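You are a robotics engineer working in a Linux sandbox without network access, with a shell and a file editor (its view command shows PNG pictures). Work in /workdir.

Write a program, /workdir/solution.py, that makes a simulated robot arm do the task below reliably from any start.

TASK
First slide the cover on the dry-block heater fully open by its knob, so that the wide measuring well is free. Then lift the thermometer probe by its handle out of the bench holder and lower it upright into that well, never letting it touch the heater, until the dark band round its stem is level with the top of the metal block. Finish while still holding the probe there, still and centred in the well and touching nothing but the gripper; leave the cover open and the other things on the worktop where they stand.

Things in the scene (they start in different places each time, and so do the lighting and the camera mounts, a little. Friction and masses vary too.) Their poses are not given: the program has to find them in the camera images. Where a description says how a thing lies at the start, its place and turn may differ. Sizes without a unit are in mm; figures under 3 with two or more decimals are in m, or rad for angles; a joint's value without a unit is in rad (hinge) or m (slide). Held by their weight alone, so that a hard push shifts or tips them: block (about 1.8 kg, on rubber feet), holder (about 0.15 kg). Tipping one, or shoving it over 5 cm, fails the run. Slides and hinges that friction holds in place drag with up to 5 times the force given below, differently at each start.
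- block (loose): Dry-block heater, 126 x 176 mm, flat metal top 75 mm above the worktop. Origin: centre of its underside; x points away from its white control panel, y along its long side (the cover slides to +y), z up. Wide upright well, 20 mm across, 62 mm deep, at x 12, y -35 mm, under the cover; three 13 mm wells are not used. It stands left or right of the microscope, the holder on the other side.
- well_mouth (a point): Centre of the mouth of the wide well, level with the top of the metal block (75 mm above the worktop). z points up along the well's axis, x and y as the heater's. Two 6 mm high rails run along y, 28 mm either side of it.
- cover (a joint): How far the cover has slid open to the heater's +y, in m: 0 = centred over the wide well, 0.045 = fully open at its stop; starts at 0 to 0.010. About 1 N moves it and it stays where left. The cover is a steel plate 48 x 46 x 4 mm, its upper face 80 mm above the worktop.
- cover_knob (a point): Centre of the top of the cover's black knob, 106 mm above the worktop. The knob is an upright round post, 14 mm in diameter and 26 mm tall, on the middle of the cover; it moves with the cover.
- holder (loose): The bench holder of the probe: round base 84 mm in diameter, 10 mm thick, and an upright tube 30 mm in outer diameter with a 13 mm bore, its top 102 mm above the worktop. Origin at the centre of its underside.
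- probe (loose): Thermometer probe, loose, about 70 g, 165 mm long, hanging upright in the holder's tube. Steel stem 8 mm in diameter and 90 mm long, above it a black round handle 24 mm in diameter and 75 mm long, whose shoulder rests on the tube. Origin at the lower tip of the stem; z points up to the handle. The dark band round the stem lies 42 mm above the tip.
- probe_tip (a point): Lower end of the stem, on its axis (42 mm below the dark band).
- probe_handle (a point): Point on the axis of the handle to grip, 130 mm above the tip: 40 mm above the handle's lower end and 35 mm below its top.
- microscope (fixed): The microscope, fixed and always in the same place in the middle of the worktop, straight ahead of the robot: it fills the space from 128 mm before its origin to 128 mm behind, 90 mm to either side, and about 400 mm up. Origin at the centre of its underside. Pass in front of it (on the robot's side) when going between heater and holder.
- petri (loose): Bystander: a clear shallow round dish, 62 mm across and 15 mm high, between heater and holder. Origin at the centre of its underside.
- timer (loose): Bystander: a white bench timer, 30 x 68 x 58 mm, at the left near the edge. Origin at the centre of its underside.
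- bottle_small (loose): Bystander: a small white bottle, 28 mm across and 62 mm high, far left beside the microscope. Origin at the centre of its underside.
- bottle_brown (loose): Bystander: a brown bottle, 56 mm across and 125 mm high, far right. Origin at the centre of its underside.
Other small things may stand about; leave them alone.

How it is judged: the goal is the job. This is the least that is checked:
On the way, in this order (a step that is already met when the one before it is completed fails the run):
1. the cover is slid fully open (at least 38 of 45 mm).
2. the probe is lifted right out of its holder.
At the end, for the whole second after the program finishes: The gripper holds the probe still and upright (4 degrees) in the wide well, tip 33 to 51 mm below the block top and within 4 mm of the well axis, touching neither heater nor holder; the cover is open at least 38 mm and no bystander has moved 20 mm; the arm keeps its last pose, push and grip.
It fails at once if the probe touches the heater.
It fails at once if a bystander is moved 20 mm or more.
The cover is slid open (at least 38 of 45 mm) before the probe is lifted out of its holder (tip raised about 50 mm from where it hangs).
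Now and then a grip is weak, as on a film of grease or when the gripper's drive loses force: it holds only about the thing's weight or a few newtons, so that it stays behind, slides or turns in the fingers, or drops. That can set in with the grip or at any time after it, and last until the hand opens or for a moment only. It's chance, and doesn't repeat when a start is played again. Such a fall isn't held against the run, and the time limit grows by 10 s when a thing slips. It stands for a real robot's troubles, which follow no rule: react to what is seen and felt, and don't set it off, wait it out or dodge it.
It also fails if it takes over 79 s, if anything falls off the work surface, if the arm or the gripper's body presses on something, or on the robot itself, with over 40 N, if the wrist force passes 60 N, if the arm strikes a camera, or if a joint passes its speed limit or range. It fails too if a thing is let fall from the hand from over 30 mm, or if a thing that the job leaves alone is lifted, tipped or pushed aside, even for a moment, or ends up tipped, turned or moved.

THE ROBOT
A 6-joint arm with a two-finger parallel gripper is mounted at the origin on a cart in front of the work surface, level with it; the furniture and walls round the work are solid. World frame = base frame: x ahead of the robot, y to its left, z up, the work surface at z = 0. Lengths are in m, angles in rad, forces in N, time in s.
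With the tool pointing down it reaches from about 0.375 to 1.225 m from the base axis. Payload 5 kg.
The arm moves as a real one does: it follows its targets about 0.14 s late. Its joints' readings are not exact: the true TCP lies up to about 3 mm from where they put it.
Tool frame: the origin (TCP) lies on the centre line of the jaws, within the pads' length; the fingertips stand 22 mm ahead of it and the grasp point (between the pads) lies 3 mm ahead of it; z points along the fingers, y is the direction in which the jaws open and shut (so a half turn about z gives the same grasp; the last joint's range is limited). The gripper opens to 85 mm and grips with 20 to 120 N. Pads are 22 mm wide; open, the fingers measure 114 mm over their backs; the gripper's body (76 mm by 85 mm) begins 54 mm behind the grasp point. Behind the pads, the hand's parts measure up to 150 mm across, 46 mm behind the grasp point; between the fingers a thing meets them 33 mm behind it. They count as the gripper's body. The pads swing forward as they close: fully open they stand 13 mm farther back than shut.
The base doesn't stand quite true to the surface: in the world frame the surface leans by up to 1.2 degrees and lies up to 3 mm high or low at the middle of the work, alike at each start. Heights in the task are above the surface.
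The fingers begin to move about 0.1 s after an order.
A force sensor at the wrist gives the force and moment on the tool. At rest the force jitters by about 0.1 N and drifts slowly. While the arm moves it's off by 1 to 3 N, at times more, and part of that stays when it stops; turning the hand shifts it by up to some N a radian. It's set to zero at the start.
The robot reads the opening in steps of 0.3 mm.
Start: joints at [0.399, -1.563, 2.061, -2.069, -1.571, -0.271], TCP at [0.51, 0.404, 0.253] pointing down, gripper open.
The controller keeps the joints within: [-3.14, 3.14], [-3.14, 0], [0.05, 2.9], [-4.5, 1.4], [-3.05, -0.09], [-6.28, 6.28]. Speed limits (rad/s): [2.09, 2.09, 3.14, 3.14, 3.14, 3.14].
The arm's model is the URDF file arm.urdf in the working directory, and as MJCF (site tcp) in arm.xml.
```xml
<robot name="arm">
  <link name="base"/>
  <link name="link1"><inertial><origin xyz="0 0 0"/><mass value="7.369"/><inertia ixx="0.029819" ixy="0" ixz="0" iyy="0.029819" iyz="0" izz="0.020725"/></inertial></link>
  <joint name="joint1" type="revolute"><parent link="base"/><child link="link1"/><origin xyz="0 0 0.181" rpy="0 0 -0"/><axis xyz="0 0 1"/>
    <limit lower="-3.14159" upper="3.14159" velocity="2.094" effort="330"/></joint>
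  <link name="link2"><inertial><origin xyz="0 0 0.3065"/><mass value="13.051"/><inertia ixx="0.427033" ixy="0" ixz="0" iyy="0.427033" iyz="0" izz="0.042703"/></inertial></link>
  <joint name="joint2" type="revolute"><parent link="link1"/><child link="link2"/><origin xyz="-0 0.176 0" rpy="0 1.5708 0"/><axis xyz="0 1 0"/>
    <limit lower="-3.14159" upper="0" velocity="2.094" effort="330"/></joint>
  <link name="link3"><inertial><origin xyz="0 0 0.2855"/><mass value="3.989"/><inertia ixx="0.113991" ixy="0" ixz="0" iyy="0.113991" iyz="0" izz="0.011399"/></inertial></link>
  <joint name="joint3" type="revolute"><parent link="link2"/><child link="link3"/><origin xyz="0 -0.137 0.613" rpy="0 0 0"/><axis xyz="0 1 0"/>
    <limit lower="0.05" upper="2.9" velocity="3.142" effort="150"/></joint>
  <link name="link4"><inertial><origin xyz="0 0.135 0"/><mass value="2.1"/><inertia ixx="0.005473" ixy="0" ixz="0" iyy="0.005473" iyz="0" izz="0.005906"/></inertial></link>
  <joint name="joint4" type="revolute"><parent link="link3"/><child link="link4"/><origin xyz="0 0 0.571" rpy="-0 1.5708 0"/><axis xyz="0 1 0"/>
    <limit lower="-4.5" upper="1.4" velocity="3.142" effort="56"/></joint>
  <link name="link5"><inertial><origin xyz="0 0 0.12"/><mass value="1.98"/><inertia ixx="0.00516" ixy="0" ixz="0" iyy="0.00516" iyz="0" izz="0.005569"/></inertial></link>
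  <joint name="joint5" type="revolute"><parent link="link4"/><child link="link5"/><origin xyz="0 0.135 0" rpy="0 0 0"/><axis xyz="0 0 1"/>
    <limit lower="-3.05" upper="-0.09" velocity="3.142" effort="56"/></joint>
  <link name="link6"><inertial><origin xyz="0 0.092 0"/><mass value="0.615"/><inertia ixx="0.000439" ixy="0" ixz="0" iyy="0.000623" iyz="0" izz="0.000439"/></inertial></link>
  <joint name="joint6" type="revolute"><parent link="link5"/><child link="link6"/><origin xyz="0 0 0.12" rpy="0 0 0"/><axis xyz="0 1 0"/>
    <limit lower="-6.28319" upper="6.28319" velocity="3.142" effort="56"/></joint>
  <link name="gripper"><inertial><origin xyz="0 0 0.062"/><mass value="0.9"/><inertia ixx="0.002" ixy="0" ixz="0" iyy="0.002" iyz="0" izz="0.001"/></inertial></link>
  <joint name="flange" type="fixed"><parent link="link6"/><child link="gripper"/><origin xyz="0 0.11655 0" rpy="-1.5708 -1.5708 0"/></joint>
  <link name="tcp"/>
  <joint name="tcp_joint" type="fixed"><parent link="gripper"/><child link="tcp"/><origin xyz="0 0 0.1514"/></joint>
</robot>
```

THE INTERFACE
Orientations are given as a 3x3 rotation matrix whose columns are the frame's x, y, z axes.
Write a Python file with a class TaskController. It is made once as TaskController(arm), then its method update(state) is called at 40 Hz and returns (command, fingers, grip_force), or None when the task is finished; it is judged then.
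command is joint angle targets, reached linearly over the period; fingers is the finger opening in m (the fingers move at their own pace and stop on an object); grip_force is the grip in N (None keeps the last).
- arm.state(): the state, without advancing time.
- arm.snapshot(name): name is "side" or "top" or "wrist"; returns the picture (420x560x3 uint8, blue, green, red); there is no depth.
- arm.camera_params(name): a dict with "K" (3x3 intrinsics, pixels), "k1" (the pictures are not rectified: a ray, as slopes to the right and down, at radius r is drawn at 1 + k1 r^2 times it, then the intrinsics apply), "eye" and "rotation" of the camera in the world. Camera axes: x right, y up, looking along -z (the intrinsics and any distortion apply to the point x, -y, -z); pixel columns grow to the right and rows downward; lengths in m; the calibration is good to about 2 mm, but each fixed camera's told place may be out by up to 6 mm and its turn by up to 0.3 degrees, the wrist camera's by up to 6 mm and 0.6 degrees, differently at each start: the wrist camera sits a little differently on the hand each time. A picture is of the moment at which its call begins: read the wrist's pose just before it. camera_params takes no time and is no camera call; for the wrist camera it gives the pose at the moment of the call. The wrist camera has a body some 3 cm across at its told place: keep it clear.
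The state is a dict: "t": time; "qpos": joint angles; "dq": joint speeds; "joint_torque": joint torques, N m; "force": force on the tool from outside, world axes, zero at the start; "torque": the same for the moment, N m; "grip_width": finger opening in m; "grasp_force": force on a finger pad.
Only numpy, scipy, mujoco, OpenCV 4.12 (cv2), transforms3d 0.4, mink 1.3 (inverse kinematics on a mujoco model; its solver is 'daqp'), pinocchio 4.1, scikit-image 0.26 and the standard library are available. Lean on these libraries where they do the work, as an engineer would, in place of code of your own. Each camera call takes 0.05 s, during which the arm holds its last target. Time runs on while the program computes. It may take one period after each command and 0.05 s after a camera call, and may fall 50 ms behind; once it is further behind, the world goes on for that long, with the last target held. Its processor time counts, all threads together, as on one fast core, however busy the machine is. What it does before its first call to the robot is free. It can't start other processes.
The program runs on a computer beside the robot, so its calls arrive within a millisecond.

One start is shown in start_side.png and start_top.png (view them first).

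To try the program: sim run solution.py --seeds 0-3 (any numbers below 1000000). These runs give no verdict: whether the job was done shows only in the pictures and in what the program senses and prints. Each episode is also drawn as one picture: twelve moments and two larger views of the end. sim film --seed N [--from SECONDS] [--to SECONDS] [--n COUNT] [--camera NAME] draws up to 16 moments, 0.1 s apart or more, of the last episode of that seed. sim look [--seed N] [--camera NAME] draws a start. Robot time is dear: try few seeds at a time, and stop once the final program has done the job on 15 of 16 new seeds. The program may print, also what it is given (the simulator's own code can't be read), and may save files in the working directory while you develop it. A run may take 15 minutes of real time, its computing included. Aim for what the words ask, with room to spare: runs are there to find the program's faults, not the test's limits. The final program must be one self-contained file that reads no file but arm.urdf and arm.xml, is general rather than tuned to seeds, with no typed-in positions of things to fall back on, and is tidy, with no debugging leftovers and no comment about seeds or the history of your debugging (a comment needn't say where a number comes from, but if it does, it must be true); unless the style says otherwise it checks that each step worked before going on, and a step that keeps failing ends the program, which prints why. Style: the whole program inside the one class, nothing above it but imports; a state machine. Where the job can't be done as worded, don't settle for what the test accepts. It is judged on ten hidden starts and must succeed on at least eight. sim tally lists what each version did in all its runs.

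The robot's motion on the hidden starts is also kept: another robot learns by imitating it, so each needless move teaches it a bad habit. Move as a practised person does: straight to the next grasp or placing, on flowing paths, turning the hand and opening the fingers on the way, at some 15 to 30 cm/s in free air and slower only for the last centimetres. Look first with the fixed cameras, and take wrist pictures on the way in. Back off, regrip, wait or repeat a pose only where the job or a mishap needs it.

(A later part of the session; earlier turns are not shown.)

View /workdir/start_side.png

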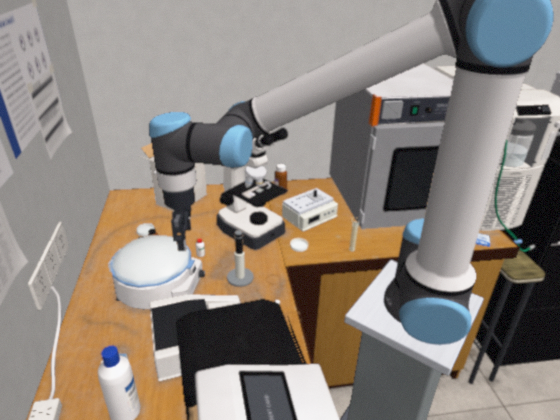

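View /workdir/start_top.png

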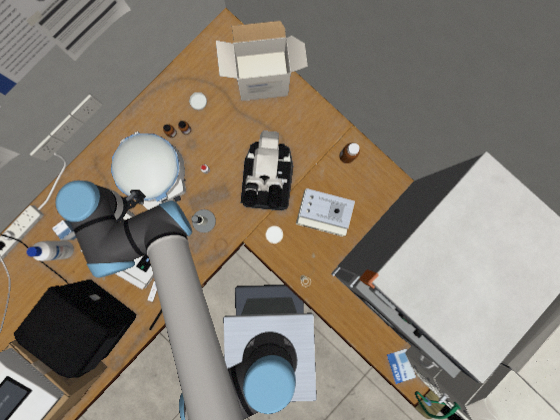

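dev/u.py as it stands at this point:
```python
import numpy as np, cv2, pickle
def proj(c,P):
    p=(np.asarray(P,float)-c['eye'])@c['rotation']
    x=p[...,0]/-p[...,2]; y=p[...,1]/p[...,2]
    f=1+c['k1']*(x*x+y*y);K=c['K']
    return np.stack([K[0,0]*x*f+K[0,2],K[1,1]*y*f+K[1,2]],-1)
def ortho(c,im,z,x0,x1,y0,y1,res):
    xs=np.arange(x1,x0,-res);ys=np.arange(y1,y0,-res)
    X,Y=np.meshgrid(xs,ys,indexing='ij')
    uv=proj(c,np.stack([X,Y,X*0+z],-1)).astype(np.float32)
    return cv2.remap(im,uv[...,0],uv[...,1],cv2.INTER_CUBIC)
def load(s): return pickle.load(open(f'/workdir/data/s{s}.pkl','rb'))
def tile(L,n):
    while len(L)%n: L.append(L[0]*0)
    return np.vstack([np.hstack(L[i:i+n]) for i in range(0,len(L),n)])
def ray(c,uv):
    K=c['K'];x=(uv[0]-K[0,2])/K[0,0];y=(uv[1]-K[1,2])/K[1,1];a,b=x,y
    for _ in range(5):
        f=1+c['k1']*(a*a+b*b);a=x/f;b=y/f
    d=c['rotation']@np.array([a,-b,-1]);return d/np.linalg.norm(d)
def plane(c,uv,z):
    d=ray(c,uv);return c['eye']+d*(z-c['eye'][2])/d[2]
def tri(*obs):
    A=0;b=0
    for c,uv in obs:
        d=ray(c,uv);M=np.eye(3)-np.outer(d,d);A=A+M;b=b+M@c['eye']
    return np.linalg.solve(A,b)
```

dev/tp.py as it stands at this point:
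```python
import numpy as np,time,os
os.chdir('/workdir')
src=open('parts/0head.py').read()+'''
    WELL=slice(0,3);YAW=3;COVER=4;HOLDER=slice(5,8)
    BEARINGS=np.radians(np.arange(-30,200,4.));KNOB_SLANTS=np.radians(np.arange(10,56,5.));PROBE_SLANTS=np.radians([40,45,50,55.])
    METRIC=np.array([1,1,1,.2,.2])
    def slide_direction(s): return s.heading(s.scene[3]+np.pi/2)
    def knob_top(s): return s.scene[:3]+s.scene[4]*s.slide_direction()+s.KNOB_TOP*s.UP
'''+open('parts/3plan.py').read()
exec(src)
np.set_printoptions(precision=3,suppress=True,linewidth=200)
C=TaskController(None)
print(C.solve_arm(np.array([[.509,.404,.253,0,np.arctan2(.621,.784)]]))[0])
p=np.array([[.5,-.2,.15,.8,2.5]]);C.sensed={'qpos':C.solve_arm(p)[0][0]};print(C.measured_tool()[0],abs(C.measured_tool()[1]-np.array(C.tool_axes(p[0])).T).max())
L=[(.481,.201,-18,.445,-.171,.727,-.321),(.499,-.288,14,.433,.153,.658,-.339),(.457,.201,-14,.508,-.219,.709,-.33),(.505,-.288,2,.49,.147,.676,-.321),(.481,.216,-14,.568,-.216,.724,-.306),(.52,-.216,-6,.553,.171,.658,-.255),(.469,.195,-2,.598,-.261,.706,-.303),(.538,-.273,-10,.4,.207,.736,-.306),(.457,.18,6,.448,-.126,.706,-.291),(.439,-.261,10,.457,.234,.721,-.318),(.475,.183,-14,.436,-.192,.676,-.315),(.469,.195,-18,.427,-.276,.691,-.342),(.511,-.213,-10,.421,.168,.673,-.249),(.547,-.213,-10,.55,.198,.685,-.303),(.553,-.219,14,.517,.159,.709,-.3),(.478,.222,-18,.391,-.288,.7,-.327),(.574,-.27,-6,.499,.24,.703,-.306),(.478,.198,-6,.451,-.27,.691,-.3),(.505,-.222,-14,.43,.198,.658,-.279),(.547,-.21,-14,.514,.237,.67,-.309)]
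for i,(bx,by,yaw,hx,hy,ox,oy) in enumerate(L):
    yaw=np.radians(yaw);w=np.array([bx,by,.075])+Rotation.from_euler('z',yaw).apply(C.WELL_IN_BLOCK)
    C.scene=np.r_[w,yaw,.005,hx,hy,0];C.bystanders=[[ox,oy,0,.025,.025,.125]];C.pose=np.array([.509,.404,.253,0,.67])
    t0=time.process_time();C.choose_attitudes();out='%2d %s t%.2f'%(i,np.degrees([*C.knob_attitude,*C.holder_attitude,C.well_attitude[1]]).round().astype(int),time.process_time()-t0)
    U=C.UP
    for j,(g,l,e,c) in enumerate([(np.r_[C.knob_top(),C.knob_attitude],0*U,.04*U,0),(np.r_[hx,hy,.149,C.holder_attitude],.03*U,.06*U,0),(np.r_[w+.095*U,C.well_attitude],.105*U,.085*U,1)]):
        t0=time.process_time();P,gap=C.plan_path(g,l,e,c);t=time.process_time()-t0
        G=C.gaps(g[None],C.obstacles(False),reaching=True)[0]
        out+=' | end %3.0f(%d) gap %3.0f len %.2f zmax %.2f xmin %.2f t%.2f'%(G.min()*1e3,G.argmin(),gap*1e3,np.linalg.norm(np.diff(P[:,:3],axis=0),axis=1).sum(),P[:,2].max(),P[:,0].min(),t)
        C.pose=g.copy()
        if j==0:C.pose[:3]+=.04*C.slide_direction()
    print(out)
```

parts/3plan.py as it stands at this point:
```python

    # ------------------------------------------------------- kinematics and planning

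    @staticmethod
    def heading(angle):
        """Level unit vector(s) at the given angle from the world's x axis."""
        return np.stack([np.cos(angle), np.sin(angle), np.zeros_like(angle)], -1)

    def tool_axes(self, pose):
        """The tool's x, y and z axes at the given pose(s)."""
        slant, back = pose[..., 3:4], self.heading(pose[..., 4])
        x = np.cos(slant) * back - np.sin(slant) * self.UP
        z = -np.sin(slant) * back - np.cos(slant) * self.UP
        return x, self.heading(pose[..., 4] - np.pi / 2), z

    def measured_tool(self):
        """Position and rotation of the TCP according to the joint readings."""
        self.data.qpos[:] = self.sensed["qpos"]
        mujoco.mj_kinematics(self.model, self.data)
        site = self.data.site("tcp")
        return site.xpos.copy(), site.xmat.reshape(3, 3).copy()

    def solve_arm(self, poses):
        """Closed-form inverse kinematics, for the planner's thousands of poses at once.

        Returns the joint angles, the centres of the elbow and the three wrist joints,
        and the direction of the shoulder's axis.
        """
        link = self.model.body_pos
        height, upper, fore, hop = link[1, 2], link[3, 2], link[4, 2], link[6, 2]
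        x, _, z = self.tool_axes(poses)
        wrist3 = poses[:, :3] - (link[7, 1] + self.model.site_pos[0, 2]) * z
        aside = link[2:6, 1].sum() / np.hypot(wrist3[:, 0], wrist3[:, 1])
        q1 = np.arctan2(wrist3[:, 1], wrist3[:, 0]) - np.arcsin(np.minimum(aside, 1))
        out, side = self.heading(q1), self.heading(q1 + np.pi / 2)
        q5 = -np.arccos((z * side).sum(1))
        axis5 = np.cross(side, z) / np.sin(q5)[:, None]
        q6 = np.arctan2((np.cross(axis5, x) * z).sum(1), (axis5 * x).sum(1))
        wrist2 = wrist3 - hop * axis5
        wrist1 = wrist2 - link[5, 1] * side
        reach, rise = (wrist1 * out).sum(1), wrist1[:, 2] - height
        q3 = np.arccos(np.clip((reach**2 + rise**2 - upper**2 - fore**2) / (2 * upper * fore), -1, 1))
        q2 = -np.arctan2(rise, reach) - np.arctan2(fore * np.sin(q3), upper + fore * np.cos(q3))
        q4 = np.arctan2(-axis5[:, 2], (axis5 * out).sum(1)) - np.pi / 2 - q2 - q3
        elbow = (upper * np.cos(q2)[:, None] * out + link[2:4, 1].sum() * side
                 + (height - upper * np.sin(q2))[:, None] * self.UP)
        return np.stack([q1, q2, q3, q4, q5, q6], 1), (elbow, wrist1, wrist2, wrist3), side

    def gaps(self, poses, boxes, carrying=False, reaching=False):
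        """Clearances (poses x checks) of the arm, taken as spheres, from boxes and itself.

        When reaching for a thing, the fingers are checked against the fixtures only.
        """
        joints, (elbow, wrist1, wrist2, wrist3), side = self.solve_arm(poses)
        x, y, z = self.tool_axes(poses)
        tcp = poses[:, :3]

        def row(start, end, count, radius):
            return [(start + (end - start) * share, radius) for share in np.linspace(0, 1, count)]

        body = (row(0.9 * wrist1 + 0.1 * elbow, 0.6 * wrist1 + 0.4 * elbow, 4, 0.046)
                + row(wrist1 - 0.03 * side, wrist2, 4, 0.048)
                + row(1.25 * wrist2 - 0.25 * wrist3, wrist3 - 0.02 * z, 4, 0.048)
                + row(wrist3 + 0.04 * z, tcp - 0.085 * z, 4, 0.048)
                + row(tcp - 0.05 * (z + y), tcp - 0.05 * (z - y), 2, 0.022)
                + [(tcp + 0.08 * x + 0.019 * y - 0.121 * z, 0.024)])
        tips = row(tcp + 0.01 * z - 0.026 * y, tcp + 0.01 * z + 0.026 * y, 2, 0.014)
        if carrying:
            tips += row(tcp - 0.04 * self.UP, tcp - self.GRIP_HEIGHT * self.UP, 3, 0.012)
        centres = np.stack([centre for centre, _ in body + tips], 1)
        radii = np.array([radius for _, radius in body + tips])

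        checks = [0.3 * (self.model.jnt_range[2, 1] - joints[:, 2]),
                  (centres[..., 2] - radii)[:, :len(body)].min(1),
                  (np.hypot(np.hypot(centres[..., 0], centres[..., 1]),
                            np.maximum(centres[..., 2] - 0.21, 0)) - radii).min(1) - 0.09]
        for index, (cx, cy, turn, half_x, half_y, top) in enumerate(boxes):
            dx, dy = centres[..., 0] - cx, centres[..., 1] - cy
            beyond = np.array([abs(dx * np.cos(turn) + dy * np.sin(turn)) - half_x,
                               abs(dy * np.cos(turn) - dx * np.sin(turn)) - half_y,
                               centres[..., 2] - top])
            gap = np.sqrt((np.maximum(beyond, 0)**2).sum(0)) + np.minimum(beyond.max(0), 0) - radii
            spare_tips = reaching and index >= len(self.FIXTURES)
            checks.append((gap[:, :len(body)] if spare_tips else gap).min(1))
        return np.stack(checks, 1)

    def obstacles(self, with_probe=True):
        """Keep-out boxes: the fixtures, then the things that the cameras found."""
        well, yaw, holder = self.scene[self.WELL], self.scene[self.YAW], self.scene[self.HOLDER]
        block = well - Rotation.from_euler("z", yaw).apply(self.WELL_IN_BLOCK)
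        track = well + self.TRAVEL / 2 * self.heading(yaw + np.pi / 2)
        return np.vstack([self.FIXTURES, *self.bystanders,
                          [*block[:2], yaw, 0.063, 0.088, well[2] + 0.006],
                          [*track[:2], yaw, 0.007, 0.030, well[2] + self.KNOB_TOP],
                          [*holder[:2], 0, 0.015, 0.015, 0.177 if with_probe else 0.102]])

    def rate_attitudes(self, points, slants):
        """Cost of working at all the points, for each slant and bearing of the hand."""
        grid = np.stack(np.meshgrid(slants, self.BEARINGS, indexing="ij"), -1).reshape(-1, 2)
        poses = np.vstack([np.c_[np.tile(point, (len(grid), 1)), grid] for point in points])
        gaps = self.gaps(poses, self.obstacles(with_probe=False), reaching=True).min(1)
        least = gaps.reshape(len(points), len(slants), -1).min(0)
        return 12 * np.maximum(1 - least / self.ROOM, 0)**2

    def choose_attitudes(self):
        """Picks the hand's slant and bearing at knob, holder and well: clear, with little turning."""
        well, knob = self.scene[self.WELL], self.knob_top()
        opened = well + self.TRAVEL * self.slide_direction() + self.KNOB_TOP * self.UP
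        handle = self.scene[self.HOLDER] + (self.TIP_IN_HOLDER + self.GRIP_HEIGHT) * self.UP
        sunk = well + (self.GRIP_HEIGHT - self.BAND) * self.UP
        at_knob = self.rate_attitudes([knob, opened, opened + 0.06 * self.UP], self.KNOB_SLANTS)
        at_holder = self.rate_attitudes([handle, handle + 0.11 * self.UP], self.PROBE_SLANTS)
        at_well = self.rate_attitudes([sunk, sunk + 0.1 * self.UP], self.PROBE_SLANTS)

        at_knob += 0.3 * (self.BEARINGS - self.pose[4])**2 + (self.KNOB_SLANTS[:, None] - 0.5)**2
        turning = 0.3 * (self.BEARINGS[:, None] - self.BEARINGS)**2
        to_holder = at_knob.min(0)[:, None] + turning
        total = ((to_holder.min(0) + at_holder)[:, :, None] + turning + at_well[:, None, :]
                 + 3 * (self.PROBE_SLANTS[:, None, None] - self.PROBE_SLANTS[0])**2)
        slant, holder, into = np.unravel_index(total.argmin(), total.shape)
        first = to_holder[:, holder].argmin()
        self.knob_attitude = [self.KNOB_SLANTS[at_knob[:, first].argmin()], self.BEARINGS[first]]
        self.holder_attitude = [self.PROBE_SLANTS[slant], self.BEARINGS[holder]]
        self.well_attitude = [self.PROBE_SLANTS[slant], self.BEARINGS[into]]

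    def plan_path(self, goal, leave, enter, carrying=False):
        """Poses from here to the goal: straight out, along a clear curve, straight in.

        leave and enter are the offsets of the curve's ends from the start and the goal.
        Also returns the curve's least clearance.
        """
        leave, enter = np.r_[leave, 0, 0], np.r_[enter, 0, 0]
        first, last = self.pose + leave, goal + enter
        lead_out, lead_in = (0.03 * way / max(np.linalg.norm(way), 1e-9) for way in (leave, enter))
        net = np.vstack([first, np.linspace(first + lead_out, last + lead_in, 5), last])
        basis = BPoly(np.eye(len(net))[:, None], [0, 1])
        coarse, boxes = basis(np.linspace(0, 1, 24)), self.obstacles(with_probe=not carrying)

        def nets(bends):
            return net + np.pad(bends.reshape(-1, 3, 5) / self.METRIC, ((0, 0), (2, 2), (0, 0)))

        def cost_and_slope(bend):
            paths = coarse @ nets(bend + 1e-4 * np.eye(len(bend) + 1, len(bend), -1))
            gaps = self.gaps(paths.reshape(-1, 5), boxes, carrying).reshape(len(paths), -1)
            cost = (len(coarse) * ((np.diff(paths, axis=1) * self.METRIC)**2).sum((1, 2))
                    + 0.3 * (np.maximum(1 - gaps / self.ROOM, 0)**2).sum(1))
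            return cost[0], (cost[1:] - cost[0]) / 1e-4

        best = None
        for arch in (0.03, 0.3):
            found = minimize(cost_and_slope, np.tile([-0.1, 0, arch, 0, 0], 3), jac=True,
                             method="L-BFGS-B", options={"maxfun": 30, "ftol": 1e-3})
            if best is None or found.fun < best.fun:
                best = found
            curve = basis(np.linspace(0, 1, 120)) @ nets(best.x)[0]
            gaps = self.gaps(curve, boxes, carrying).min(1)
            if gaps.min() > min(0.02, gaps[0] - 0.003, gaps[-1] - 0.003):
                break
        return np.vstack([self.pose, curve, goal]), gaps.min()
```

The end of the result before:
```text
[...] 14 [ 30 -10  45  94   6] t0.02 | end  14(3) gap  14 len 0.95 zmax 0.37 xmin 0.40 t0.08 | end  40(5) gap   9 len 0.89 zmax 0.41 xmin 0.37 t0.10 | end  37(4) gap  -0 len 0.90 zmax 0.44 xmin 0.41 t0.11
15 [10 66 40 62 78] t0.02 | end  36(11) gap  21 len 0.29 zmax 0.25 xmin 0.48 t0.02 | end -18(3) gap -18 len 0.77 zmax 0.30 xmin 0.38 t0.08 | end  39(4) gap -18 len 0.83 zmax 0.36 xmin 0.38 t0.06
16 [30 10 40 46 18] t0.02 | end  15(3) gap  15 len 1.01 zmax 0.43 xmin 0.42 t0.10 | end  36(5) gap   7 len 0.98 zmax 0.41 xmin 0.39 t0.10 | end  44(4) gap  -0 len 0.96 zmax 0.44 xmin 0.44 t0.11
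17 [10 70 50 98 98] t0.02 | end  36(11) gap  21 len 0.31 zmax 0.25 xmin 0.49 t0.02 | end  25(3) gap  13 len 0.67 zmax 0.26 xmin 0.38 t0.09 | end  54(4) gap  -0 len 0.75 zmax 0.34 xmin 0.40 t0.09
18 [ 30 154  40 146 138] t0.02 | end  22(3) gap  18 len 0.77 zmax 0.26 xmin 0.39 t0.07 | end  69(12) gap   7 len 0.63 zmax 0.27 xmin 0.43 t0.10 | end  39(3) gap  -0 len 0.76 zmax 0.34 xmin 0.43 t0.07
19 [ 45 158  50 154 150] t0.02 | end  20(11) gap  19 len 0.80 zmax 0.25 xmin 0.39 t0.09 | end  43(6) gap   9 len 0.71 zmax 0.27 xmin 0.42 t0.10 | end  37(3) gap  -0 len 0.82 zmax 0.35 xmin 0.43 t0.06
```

```bash
cd /workdir; python3 - <<'E'
s=open('parts/3plan.py').read()
s=s.replace("tcp - self.GRIP_HEIGHT * self.UP, 3, 0.012)","tcp - (self.GRIP_HEIGHT - 0.012) * self.UP, 3, 0.012)")
s=s.replace("self.gaps(poses, self.obstacles(with_probe=False), reaching=True).min(1)","self.gaps(poses, self.obstacles(with_probe=False)[:-2], reaching=True).min(1)")
open('parts/3plan.py','w').write(s)
E
cat > dev/g_body.py <<'E'
        self.pose=None;self.fingers=.085;self.gen=self.main();self.rec=[];self.log=[]
    WELL=slice(0,3);YAW=3;COVER=4;HOLDER=slice(5,8)
    BEARINGS=np.radians(np.arange(-30,200,4.));KNOB_SLANTS=np.radians(np.arange(10,56,5.));PROBE_SLANTS=np.radians([40,45,50,55.])
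    METRIC=np.array([1,1,1,.2,.2])
    def slide_direction(s): return s.heading(s.scene[3]+np.pi/2)
    def knob_top(s): return s.scene[:3]+s.scene[4]*s.slide_direction()+s.KNOB_TOP*s.UP
    def update(s,st):
        s.sensed=st
        try: next(s.gen)
        except StopIteration:
            import pickle;pickle.dump((s.rec,s.log,s.scene),open(f'/workdir/data/g{s.seed}.pkl','wb'));return None
        s.log.append((st,s.pose.copy(),s.measured_tool()[0]))
        return s.solve_arm(s.pose[None])[0][0],s.fingers,60
    def snap(s,tag):
        s.sensed=s.arm.state();c=s.arm.camera_params('wrist');s.rec.append((tag,c,s.arm.snapshot('wrist'),s.measured_tool(),s.sensed))
    def pace(s,path,tail,vt):
        L=np.r_[0,np.cumsum(np.linalg.norm(np.diff(path,axis=0)*s.METRIC,axis=1)+1e-9)]
        d=np.linspace(0,L[-1],200);lim=np.where(L[-1]-d<tail,vt,.28);lim[[0,-1]]=0
        v=np.sqrt((lim**2+2*.6*abs(d[:,None]-d)).min(1));t=np.r_[0,np.cumsum(2*d[1]/(v[1:]+v[:-1]))]
        a=gaussian_filter1d(np.interp(np.arange(-.05,t[-1]+.1,.025),t,d),1.5,mode='nearest')
        return np.stack([np.interp(a,L,c) for c in path.T],1),L[-1]-a
    def go(s,path,tag,marks,tail=.03,vt=.07):
        marks=list(marks)
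        for p,r in zip(*s.pace(path,tail,vt)):
            if marks and r<marks[0]: marks.pop(0);s.snap(tag)
            s.pose=p;yield
    def wait(s,n):
        for _ in range(n): yield
    def main(s):
        import re
        k=int(abs(s.arm.camera_params('top')['eye'][0])*1e7)%100000
        s.seed=IDS.index(k);bx,by,yaw,hx,hy,ox,oy=L[s.seed]
        yaw=np.radians(yaw);w=np.array([bx,by,.075])+Rotation.from_euler('z',yaw).apply(s.WELL_IN_BLOCK)
        s.scene=np.r_[w,yaw,.005,hx,hy,0];s.bystanders=[[ox,oy,0,.025,.025,.125]]
        p,R=s.measured_tool();s.pose=np.r_[p,0,np.arctan2(R[1,0],R[0,0])];U=s.UP
        s.choose_attitudes();s.fingers=.045
        yield from s.go(s.plan_path(np.r_[s.knob_top()+.012*U,s.knob_attitude],0*U,.05*U)[0],'knob',[.2,.14,.09,.05,.02])
        yield from s.wait(10);s.snap('knob')
        s.fingers=.055
        yield from s.go(s.plan_path(np.r_[hx,hy,.152,s.holder_attitude],.03*U,.07*U)[0],'probe',[.2,.14,.09,.05,.02])
        yield from s.wait(10);s.snap('probe');s.fingers=0
        yield from s.wait(30);s.snap('carry')
        yield from s.go(s.plan_path(np.r_[w+.19*U,s.well_attitude],.11*U,.03*U,True)[0],'carry',[.55,.2,.12,.06])
        yield from s.wait(10);s.snap('carry')
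IDS=[65022,62289,28200,80133,80748,18109,96688,69032,19576,86194,57854,37346,82946,76415,25631,65685,93688,34567,76021,81502]
E
(cat parts/0head.py; sed '$d' dev/g_body.py; cat parts/3plan.py; tail -1 dev/g_body.py; grep '^L=' dev/tp.py) > dev/gather.py
sim run dev/gather.py --seeds 2,5,7
```

```text
seed 2: ran (12.02 s)
  peaks (forces smoothed over 0.04 s; joint_speed as a share of its limit): {'wrist_N': 19.92, 'joint_speed': 1.01}
seed 5: ran (14.45 s, 0.07 s of it while the program computed)
  peaks (forces smoothed over 0.04 s; joint_speed as a share of its limit): {'wrist_N': 11.44, 'joint_speed': 1.0}
seed 7: ran (16.53 s, 0.06 s of it while the program computed)
  peaks (forces smoothed over 0.04 s; joint_speed as a share of its limit): {'wrist_N': 2.47, 'joint_speed': 0.44}
seed 2 drawn, picture: /workdir/pics/film_25_2.png
seed 5 drawn, picture: /workdir/pics/film_25_5.png
seed 7 drawn, picture: /workdir/pics/film_25_7.png
3 run
```

View /workdir/pics/film_25_7.png

```bash
cd /workdir/dev; python3 - <<'E'
from u import *
np.set_printoptions(precision=2,suppress=True,linewidth=200)
for s in [2,5,7]:
    rec,log,sc=pickle.load(open(f'../data/g{s}.pkl','rb'))
    cv2.imwrite(f'../pics/g{s}.png',tile([rec[i][2] for i in [0,2,4,5,6,8,9,11,12,15,16,17]],4))
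    q=np.array([l[0]['qpos'] for l in log]);print(q.min(0),q.max(0),abs(np.array([l[0]['dq'] for l in log])).max(0))
E
```

View /workdir/pics/g7.png

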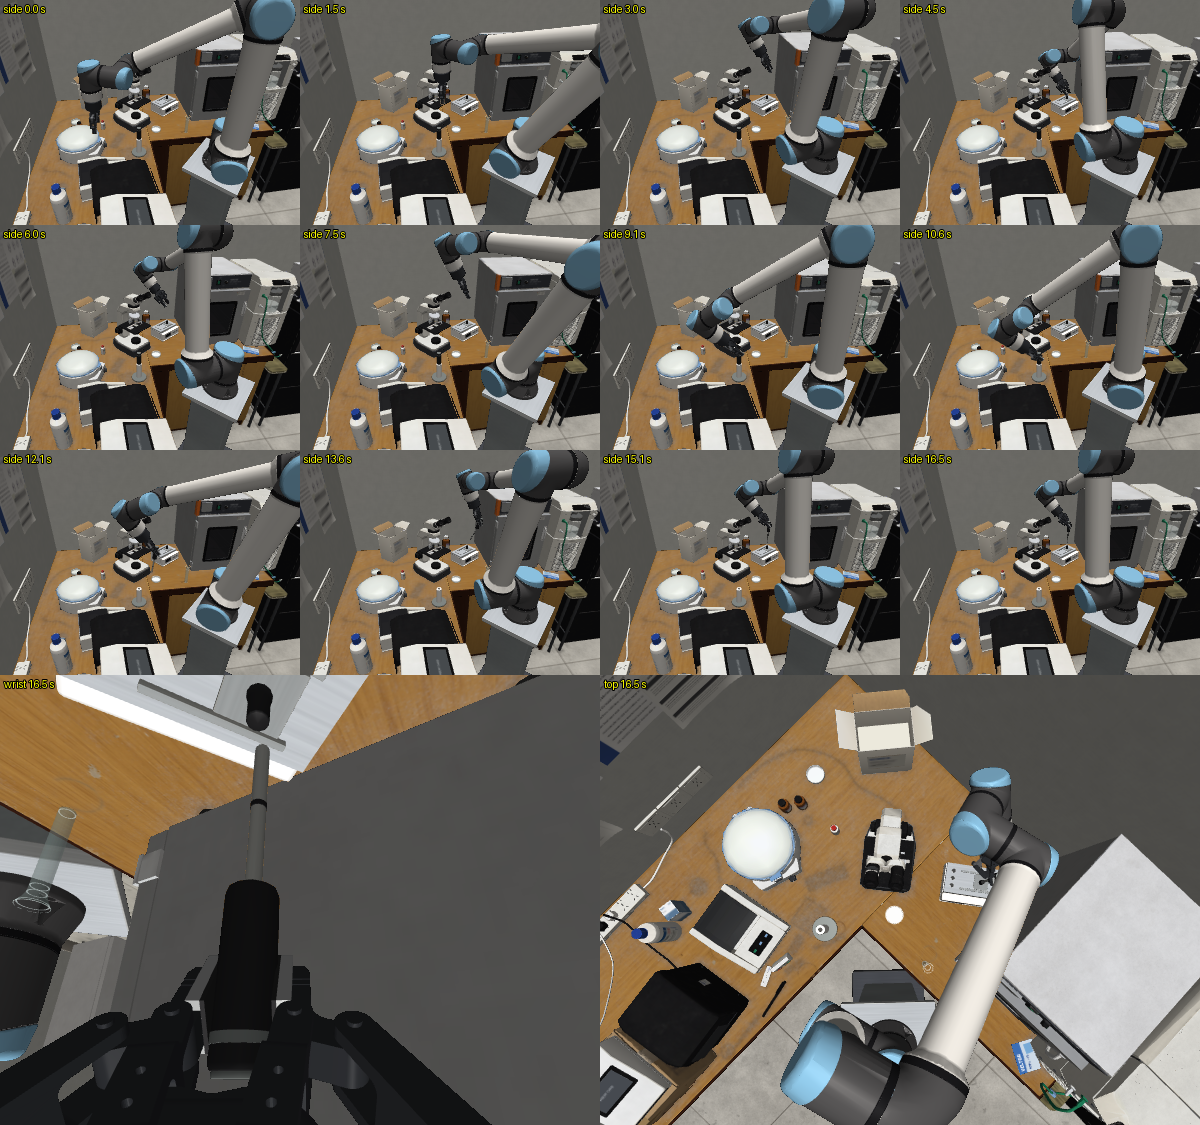

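```text
[-0.81 -2.21  2.06 -3.39 -2.17 -3.13] [ 0.4  -1.53  2.7  -1.94 -1.5  -0.27] [1.07 0.92 0.45 0.91 0.68 3.15]
[-0.87 -2.31  2.06 -3.49 -2.18 -3.05] [ 0.4  -1.41  2.75 -1.96 -1.36  3.03] [1.38 1.03 0.4  1.06 1.07 3.14]
[-0.69 -2.11  1.77 -2.07 -2.15 -1.2 ] [ 0.4  -1.22  2.27 -1.31 -1.57 -0.27] [0.92 0.68 0.48 0.54 0.44 0.71]
```

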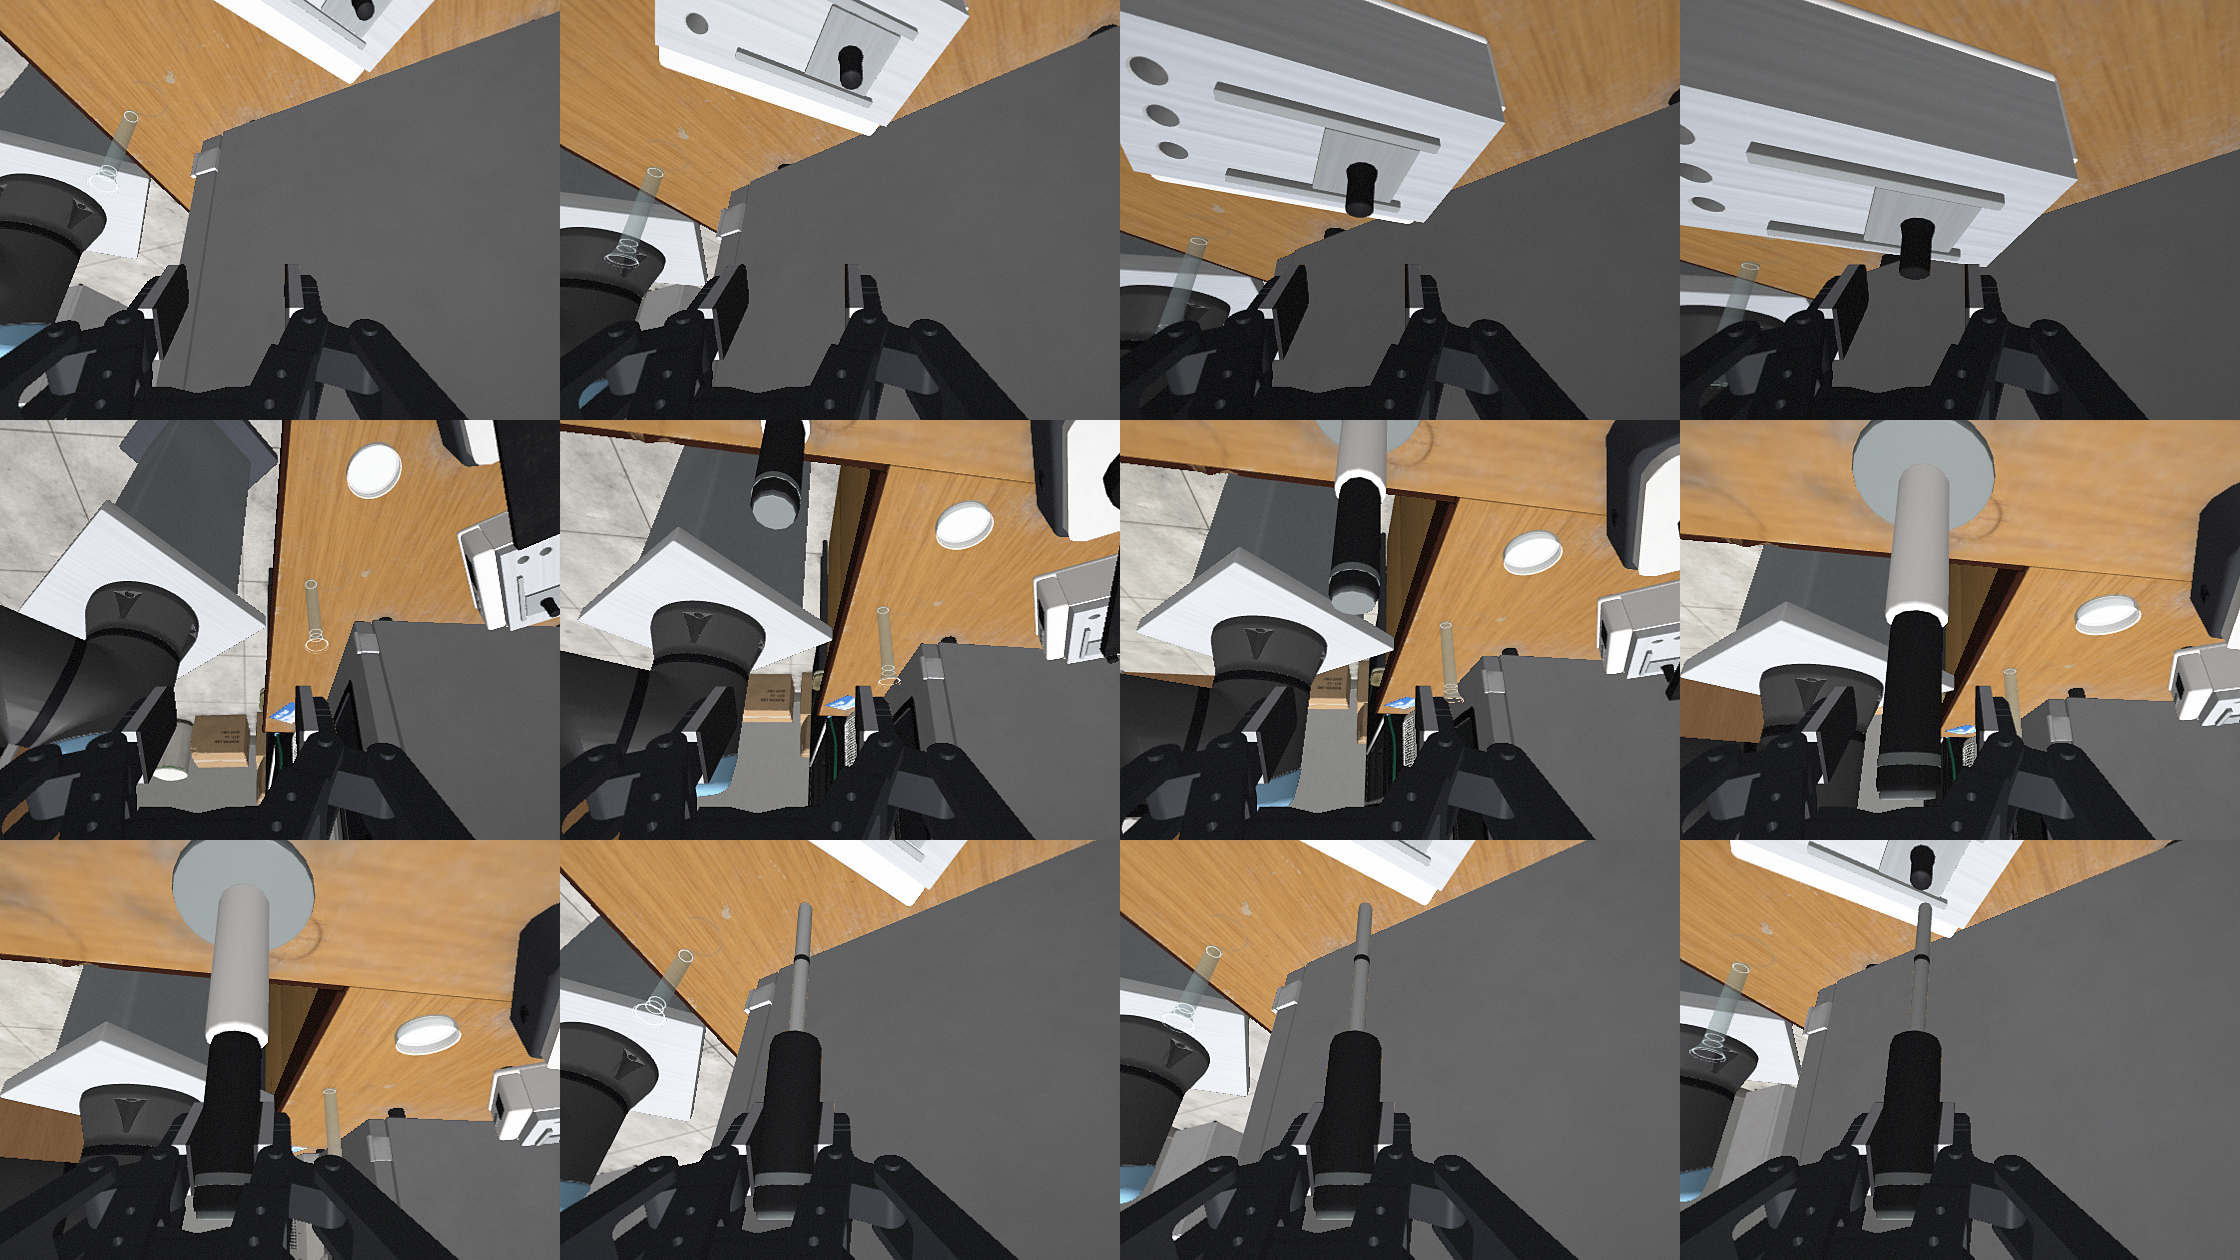

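View /workdir/pics/g2.png

View /workdir/pics/g5.png

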